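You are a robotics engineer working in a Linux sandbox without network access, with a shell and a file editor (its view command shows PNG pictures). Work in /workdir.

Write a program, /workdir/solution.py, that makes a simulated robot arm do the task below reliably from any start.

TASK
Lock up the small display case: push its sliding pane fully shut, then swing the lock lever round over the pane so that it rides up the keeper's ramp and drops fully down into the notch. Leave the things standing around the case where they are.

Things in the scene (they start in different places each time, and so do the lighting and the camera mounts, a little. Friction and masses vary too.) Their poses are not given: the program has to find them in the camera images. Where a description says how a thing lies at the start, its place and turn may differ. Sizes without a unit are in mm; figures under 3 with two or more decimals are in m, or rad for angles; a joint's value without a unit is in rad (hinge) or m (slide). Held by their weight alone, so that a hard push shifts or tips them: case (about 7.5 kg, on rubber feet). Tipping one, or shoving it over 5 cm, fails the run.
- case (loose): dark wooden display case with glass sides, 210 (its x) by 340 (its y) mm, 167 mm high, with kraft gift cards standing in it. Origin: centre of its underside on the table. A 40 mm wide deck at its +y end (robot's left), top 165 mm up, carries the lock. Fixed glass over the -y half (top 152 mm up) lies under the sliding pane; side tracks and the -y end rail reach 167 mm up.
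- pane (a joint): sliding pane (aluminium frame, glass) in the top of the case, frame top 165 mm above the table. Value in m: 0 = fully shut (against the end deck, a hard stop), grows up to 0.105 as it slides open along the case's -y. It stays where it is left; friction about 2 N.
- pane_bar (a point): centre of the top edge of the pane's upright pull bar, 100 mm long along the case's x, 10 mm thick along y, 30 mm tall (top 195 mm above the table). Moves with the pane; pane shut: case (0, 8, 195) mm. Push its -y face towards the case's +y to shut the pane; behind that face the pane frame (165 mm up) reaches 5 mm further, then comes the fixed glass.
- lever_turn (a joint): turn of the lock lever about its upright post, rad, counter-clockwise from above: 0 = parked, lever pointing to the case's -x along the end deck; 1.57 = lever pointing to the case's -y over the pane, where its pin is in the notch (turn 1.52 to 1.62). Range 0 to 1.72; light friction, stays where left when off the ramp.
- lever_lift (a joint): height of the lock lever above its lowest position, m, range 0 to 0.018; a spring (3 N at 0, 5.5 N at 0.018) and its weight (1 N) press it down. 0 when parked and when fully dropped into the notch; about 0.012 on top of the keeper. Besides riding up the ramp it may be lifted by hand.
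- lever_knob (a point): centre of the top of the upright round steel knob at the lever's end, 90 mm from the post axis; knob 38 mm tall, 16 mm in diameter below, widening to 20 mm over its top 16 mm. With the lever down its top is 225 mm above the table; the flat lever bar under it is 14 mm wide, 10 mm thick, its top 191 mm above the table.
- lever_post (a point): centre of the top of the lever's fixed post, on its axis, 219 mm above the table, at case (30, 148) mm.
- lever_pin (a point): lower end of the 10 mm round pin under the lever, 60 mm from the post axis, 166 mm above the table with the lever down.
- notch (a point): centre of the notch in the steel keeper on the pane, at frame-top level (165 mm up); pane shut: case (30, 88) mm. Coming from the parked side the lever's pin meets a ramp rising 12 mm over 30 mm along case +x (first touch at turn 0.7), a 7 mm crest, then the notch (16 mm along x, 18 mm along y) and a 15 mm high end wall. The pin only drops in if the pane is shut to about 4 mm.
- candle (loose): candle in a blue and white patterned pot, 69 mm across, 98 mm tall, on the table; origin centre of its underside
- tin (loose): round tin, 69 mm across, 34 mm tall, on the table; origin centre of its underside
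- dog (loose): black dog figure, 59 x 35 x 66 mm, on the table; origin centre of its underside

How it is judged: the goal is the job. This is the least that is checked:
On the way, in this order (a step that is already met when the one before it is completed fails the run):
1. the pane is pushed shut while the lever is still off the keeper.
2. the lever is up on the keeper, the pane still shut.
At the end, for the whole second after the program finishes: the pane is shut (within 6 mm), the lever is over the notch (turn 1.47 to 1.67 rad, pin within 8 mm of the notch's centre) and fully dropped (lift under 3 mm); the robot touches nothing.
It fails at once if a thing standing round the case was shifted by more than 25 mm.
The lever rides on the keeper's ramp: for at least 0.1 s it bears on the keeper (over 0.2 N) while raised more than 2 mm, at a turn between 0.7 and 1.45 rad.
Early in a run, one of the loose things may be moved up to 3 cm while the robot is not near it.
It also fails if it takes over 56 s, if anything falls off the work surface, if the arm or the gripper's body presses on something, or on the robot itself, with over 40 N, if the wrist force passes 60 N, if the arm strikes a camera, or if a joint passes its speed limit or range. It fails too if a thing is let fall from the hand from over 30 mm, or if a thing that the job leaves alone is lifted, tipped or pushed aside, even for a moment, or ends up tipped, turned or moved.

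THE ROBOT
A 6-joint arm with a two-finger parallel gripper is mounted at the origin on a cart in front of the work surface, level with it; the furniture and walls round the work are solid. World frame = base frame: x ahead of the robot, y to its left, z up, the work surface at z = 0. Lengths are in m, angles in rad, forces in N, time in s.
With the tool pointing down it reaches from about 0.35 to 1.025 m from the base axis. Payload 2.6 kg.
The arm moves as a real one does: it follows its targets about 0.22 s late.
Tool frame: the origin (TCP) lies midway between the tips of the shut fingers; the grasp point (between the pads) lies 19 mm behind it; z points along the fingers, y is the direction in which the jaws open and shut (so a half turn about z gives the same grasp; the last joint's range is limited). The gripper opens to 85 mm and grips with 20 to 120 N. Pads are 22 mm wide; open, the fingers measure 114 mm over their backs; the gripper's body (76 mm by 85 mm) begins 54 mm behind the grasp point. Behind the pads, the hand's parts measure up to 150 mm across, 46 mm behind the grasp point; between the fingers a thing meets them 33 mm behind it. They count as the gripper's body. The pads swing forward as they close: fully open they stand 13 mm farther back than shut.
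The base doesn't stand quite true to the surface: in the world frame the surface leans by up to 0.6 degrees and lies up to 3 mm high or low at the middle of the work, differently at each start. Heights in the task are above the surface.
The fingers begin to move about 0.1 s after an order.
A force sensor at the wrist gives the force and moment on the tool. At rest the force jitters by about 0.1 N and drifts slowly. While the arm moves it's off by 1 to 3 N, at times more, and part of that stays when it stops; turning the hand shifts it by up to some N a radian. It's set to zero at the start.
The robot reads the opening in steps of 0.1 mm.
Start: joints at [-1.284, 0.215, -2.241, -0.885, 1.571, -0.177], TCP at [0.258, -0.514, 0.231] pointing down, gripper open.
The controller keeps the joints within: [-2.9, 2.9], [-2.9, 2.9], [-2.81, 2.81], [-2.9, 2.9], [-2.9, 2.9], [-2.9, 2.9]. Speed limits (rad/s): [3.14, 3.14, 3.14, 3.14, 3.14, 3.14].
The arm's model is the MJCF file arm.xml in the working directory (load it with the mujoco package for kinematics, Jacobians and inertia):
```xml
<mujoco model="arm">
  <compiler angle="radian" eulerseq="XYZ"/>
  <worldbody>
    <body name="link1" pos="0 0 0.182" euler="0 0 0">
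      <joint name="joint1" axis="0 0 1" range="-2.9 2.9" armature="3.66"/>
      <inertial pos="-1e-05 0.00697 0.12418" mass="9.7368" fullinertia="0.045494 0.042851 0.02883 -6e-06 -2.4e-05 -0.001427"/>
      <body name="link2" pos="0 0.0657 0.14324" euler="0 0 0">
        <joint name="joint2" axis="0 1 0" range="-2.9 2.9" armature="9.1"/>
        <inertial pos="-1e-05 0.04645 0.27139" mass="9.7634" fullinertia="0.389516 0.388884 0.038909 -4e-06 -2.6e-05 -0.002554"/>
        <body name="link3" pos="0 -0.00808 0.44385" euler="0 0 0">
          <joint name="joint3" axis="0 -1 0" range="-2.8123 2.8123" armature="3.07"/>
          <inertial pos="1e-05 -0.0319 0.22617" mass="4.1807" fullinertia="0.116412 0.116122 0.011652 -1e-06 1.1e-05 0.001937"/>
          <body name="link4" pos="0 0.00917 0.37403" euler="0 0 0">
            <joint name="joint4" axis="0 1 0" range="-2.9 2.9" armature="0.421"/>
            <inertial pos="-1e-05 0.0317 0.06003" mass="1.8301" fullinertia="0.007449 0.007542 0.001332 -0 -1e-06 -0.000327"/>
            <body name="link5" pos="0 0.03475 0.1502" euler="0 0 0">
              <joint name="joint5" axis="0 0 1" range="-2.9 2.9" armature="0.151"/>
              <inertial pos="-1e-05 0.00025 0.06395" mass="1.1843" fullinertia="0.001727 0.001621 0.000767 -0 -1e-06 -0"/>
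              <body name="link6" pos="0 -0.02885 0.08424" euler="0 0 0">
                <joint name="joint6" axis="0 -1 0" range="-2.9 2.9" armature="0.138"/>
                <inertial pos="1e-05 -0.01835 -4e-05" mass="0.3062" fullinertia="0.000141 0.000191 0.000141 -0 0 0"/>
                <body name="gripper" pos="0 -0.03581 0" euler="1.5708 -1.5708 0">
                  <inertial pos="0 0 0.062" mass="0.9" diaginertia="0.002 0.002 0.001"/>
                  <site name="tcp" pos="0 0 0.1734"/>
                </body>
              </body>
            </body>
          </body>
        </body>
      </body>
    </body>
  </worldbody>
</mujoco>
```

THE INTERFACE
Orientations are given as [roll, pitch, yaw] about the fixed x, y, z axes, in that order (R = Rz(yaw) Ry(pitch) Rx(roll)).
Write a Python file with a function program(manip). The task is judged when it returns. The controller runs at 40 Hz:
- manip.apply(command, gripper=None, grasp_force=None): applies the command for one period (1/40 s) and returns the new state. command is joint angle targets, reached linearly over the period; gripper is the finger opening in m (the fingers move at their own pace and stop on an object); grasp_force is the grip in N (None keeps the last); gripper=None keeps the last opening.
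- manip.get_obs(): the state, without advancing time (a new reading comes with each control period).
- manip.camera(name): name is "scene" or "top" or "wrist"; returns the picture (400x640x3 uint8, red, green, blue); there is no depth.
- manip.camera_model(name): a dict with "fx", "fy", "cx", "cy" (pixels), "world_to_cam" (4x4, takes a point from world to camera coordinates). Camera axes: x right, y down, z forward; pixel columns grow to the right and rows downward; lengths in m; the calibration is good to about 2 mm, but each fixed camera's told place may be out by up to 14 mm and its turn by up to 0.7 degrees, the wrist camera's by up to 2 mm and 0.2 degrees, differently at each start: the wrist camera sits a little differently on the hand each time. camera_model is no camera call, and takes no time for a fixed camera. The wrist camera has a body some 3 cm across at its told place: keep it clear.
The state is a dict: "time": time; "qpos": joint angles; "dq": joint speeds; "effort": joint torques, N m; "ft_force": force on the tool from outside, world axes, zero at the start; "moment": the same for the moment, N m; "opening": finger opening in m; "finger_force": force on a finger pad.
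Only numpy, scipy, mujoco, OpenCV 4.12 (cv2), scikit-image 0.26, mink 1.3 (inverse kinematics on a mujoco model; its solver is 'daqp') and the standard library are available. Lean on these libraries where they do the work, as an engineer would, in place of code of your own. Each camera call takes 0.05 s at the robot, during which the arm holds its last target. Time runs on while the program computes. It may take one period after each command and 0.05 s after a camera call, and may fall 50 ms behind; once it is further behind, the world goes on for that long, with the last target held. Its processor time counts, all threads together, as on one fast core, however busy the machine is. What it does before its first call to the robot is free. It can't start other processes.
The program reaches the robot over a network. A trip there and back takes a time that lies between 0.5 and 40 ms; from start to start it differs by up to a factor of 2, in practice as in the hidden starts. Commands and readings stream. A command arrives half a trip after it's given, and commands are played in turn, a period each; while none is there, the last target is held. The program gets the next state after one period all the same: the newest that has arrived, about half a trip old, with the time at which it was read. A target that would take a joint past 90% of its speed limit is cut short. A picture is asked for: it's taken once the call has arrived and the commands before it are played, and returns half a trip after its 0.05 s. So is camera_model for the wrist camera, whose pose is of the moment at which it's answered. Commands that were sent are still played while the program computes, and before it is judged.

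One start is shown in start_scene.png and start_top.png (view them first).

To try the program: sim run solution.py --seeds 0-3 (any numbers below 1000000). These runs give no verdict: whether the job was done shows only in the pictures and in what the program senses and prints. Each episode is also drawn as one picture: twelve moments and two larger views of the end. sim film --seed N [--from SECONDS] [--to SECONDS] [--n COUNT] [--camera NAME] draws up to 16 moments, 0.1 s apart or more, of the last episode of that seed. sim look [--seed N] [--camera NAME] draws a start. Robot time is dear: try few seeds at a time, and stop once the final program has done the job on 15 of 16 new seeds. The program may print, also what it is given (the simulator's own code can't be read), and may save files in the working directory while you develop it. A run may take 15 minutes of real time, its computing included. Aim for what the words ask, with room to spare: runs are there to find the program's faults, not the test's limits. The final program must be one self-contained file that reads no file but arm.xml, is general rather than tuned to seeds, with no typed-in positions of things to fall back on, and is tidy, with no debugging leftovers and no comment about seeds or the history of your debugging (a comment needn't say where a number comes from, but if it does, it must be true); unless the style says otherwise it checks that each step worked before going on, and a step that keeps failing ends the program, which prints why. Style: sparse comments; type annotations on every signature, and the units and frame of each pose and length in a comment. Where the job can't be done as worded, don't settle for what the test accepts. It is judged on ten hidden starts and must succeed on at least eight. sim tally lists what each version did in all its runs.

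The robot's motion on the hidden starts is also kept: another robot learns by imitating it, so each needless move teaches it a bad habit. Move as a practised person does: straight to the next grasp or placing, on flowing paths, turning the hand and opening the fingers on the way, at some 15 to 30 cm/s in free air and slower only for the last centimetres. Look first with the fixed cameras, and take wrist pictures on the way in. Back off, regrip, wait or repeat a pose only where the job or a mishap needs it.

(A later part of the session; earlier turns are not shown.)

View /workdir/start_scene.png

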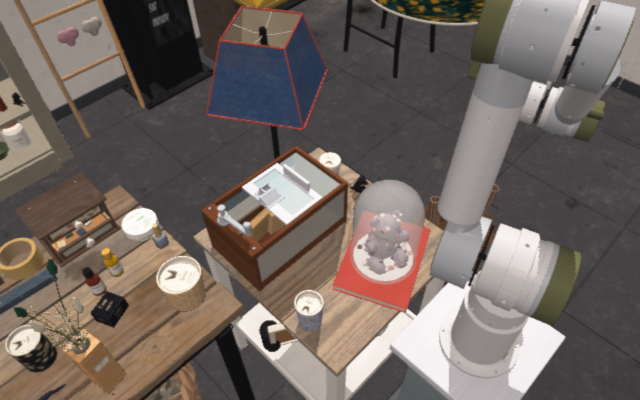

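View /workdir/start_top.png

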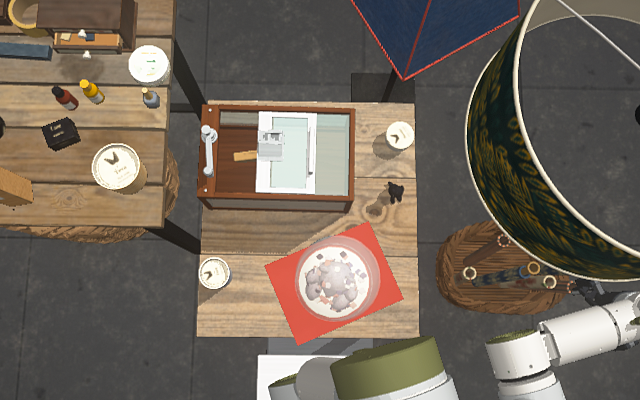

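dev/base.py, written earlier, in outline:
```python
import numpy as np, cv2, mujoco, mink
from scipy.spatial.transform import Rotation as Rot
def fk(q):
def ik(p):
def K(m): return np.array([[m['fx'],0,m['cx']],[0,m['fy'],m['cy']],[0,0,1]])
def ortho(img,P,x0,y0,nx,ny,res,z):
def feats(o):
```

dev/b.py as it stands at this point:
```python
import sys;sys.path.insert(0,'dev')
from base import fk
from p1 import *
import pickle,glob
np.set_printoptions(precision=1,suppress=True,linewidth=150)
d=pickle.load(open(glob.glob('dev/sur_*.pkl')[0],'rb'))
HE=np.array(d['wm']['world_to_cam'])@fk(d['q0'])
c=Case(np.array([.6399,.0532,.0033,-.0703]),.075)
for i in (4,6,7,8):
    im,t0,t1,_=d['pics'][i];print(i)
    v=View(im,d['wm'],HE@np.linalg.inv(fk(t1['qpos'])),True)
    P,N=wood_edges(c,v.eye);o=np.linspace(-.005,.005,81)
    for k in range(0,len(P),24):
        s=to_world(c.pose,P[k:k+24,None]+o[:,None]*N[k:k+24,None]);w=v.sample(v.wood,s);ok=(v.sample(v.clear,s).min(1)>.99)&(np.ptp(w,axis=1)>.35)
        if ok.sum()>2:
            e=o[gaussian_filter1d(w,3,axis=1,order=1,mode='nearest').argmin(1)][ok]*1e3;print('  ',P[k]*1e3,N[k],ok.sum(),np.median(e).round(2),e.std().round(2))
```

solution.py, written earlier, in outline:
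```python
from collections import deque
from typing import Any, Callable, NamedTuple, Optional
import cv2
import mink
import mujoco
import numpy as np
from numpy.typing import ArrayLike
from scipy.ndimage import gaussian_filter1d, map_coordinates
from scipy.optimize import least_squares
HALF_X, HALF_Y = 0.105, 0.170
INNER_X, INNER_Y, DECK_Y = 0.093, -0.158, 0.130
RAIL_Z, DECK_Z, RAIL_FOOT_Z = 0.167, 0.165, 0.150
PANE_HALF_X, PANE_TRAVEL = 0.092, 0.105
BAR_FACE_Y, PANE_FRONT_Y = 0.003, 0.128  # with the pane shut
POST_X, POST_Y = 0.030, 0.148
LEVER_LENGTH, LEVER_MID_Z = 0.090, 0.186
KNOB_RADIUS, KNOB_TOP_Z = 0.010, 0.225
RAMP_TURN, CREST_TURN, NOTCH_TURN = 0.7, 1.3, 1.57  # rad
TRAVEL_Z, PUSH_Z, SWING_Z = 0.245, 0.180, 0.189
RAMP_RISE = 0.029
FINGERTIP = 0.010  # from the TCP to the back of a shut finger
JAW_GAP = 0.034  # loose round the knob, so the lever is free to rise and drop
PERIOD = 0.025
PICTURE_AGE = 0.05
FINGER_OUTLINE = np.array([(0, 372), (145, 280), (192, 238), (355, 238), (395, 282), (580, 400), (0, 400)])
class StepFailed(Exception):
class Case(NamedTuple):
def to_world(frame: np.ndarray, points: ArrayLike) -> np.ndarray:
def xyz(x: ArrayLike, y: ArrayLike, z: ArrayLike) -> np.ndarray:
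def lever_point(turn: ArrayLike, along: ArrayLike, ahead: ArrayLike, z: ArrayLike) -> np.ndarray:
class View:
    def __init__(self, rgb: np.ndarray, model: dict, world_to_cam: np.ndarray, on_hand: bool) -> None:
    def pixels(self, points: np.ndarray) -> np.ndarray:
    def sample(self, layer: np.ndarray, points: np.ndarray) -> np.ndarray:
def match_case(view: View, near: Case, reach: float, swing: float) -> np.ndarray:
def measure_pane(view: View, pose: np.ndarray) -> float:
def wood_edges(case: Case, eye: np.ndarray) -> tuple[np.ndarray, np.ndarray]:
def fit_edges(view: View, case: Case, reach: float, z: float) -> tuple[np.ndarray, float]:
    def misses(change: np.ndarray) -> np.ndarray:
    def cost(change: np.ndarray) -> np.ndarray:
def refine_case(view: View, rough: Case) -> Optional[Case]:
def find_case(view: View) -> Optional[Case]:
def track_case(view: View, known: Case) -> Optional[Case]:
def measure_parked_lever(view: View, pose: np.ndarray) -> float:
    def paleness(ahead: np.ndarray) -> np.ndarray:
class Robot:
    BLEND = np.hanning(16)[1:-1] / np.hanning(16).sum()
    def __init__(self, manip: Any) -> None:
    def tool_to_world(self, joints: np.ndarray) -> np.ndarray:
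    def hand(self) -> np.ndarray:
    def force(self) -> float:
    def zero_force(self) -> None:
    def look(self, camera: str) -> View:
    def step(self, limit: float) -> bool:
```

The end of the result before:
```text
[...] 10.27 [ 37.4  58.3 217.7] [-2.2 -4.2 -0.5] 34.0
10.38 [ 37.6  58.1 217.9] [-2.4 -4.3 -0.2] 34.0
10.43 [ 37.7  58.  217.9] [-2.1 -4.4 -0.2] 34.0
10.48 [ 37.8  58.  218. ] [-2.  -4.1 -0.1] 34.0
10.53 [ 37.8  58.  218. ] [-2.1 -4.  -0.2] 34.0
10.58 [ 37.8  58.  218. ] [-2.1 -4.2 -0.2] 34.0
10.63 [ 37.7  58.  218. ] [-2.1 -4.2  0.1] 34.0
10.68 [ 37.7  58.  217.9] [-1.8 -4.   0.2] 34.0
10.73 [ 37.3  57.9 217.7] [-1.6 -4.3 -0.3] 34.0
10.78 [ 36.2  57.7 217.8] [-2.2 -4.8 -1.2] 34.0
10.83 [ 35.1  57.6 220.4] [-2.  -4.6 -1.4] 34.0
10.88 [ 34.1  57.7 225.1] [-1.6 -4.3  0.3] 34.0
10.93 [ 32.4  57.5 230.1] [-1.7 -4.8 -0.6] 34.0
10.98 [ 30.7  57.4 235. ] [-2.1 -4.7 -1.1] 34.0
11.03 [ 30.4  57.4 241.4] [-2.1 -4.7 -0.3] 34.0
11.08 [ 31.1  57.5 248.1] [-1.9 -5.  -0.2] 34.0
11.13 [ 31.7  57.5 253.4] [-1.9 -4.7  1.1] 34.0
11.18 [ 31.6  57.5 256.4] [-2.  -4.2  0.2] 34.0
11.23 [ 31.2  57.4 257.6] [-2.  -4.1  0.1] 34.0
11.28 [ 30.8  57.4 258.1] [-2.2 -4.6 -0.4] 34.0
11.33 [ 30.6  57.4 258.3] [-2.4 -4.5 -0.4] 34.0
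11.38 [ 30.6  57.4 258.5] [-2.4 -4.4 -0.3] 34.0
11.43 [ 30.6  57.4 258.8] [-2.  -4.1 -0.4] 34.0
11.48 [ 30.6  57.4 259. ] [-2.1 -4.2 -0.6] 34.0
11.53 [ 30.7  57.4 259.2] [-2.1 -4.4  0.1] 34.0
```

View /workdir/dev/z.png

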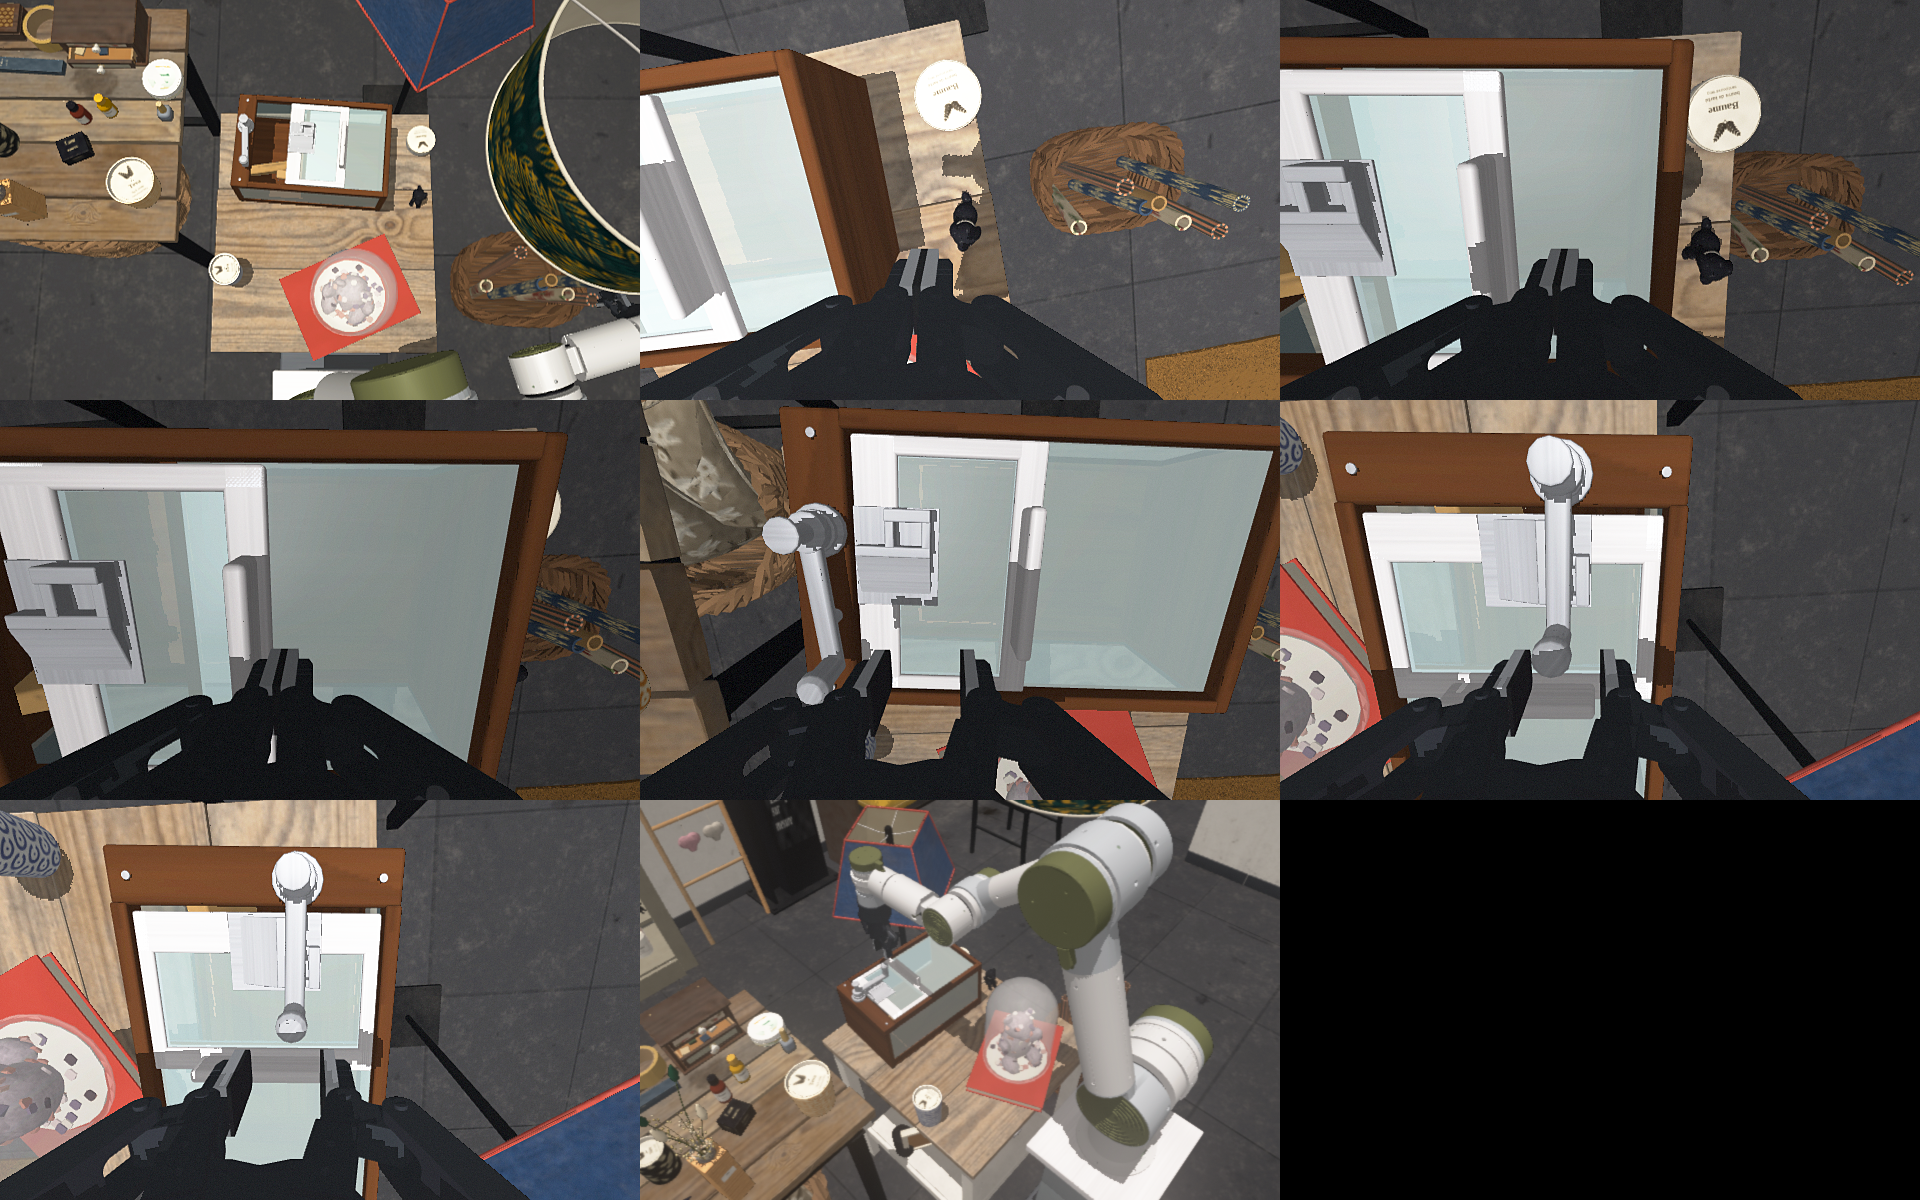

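```bash
cd /workdir; cat > dev/ev.py <<'E'
import sys;sys.path[:0]=['dev','.']
from base import fk
from solution import *
import solution as S,pickle
np.set_printoptions(precision=4,suppress=True,linewidth=150)
def views(f):
    d=pickle.load(open(f,'rb'));wm,o=d['models']['wrist'];HE=np.array(wm['world_to_cam'])@fk(o['qpos'])
    return d,[(View(im,wm,HE@np.linalg.inv(fk(s['qpos']-.05*s['dq'])),True),im,s['time']) for n,im,s in d['pics'] if n=='wrist']
if __name__=='__main__':
  out=[]
  for f in sys.argv[1:]:
    d,V=views(f);print(f)
    for v,im,t in V:
        c=min(d['cases'][1:],key=lambda c:abs(c[0]-t));c=Case(c[1],c[2] if t<5 else 0.)
        p=match_case(v,c,.05,.12);o=im[...,::-1].copy();p0=p
        for col,r in(((0,0,255),.012),(None,.005),((0,255,0),0)):
            if col:
                for u in v.pixels(to_world(p,wood_edges(Case(p,c.pane),v.eye)[0])):cv2.circle(o,tuple(np.round(u).astype(int).tolist()),1,col,-1)
            if r:p,a=fit_edges(v,Case(p,c.pane),r,c.pose[2])
        print(t,p0,p,round(a,2),round(measure_pane(v,p),4));out.append(o)
  out=out[:12];out+=[out[0]*0]*(-len(out)%3)
  cv2.imwrite('dev/z.png',np.vstack([np.hstack(out[i:i+3]) for i in range(0,len(out),3)]))
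E
python dev/ev.py dev/run_6100_1433.pkl dev/run_6249_1005.pkl dev/run_6475_688.pkl;  python - <<'E'
E
```

View /workdir/dev/z.png

```text
dev/run_6100_1433.pkl
2.6083 [ 0.6444  0.118  -0.0003  0.2675] [ 0.6444  0.1181 -0.0002  0.229 ] 1.0 0.128
3.375 [ 0.6444  0.118  -0.0003  0.2275] [ 0.6434  0.1162 -0.0007  0.2538] 0.59 0.0857
4.4583 [ 0.6395  0.1169 -0.0003  0.2675] [ 0.6443  0.1179 -0.0007  0.2344] 0.59 0.0312
6.4917 [ 0.6444  0.118  -0.0003  0.2275] [ 0.6453  0.1169 -0.0013  0.2333] 0.52 -0.001
10.3083 [ 0.6444  0.118  -0.0003  0.2275] [0.6458 0.1146 0.0008 0.224 ] 0.87 -0.0028
11.525 [ 0.6444  0.118  -0.0003  0.2275] [0.6457 0.1145 0.0007 0.2232] 0.89 -0.0025
dev/run_6249_1005.pkl
2.4583 [ 0.6266  0.1057  0.0004 -0.0699] [ 0.6265  0.1057  0.0003 -0.0294] 0.88 0.128
3.2917 [ 0.6249  0.106  -0.0001 -0.0231] [ 0.625   0.106  -0.0007 -0.0234] 0.99 0.1048
4.6333 [ 0.6246  0.1098 -0.0009 -0.023 ] [ 0.6247  0.1065 -0.0016 -0.0234] 0.8 0.032
6.9667 [ 0.6241  0.1085  0.0017 -0.0288] [ 0.6239  0.1036  0.002  -0.029 ] 0.84 0.0005
10.7333 [ 0.6239  0.1035  0.0017 -0.0688] [ 0.6277  0.1058 -0.0006 -0.0287] 0.99 0.002
12.05 [ 0.6239  0.1035  0.0017 -0.0688] [ 0.6279  0.1056 -0.0006 -0.0284] 0.99 0.002
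dev/run_6475_688.pkl
2.425 [ 0.6385  0.0702  0.001  -0.0687] [ 0.6383  0.0699  0.0015 -0.0678] 0.92 0.128
3.2917 [ 0.6402  0.0523  0.0006 -0.0659] [ 0.6403  0.0521  0.0001 -0.0653] 0.99 0.0785
4.2083 [ 0.6408  0.0591 -0.     -0.0653] [ 0.6402  0.0488 -0.0006 -0.0654] 0.79 0.024
6.6167 [ 0.6395  0.055   0.0043 -0.0711] [ 0.639   0.0501  0.0047 -0.0719] 0.85 0.0015
10.3583 [ 0.6391  0.05    0.0043 -0.1111] [ 0.6427  0.052   0.003  -0.0724] 0.99 0.0015
11.6167 [ 0.6391  0.05    0.0043 -0.1111] [ 0.6426  0.0518  0.0028 -0.073 ] 1.0 0.0013
```

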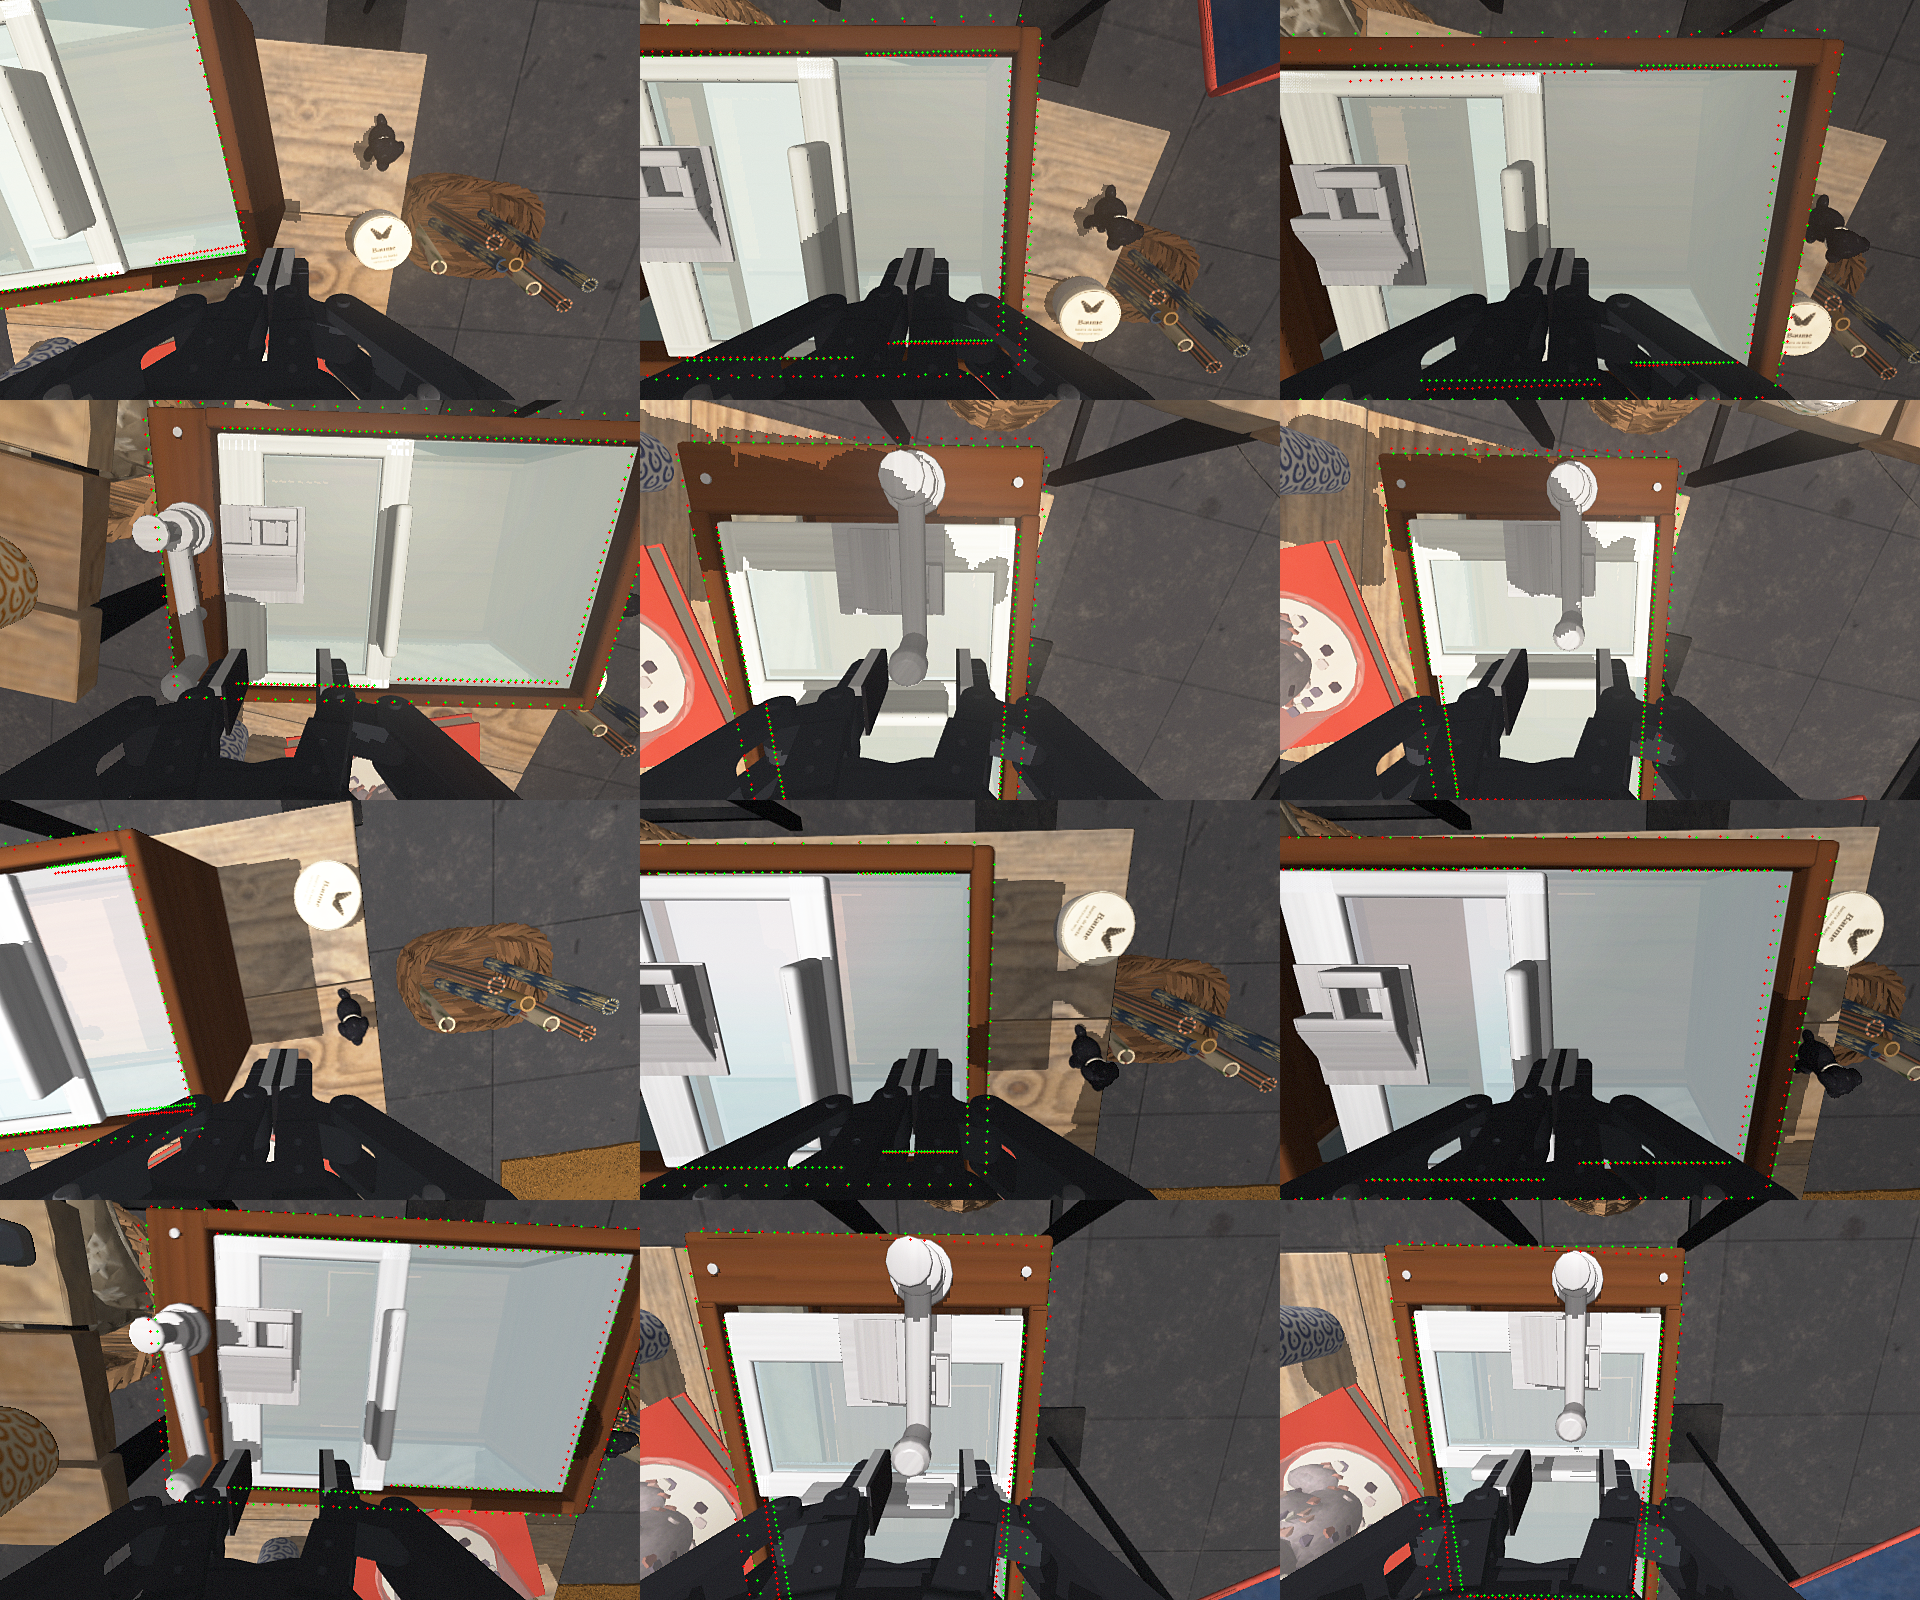

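```bash
cd /workdir; cat > dev/b.py <<'E'
import sys;sys.path[:0]=['dev','.']
from ev import *
d,V=views('dev/run_6100_1433.pkl');out=[]
ls=S.least_squares
def f(*a,**k):
    r=ls(*a,**k);print(r.nfev,r.status,r.cost,r.x);return r
S.least_squares=f
for v,im,t in (V[2],V[3],V[5]):
    c=Case(d['cases'][1][1],.02);p,a=fit_edges(v,c,.012,0)
    out.append(np.hstack([im[...,::-1],np.dstack([v.wood*255]*3).astype(np.uint8)]))
cv2.imwrite('dev/z.png',np.vstack(out))
E
python dev/b.py
```

View /workdir/dev/z.png

```text
16 2 25.597753797704765 [-0.0894 -0.0983 -0.2789  0.3942]
8 2 6.62622305013124 [ 0.1251 -0.1468 -0.5225  0.1682]
15 2 4.1099996232817615 [ 0.1727 -0.434   0.7121 -0.0631]
```

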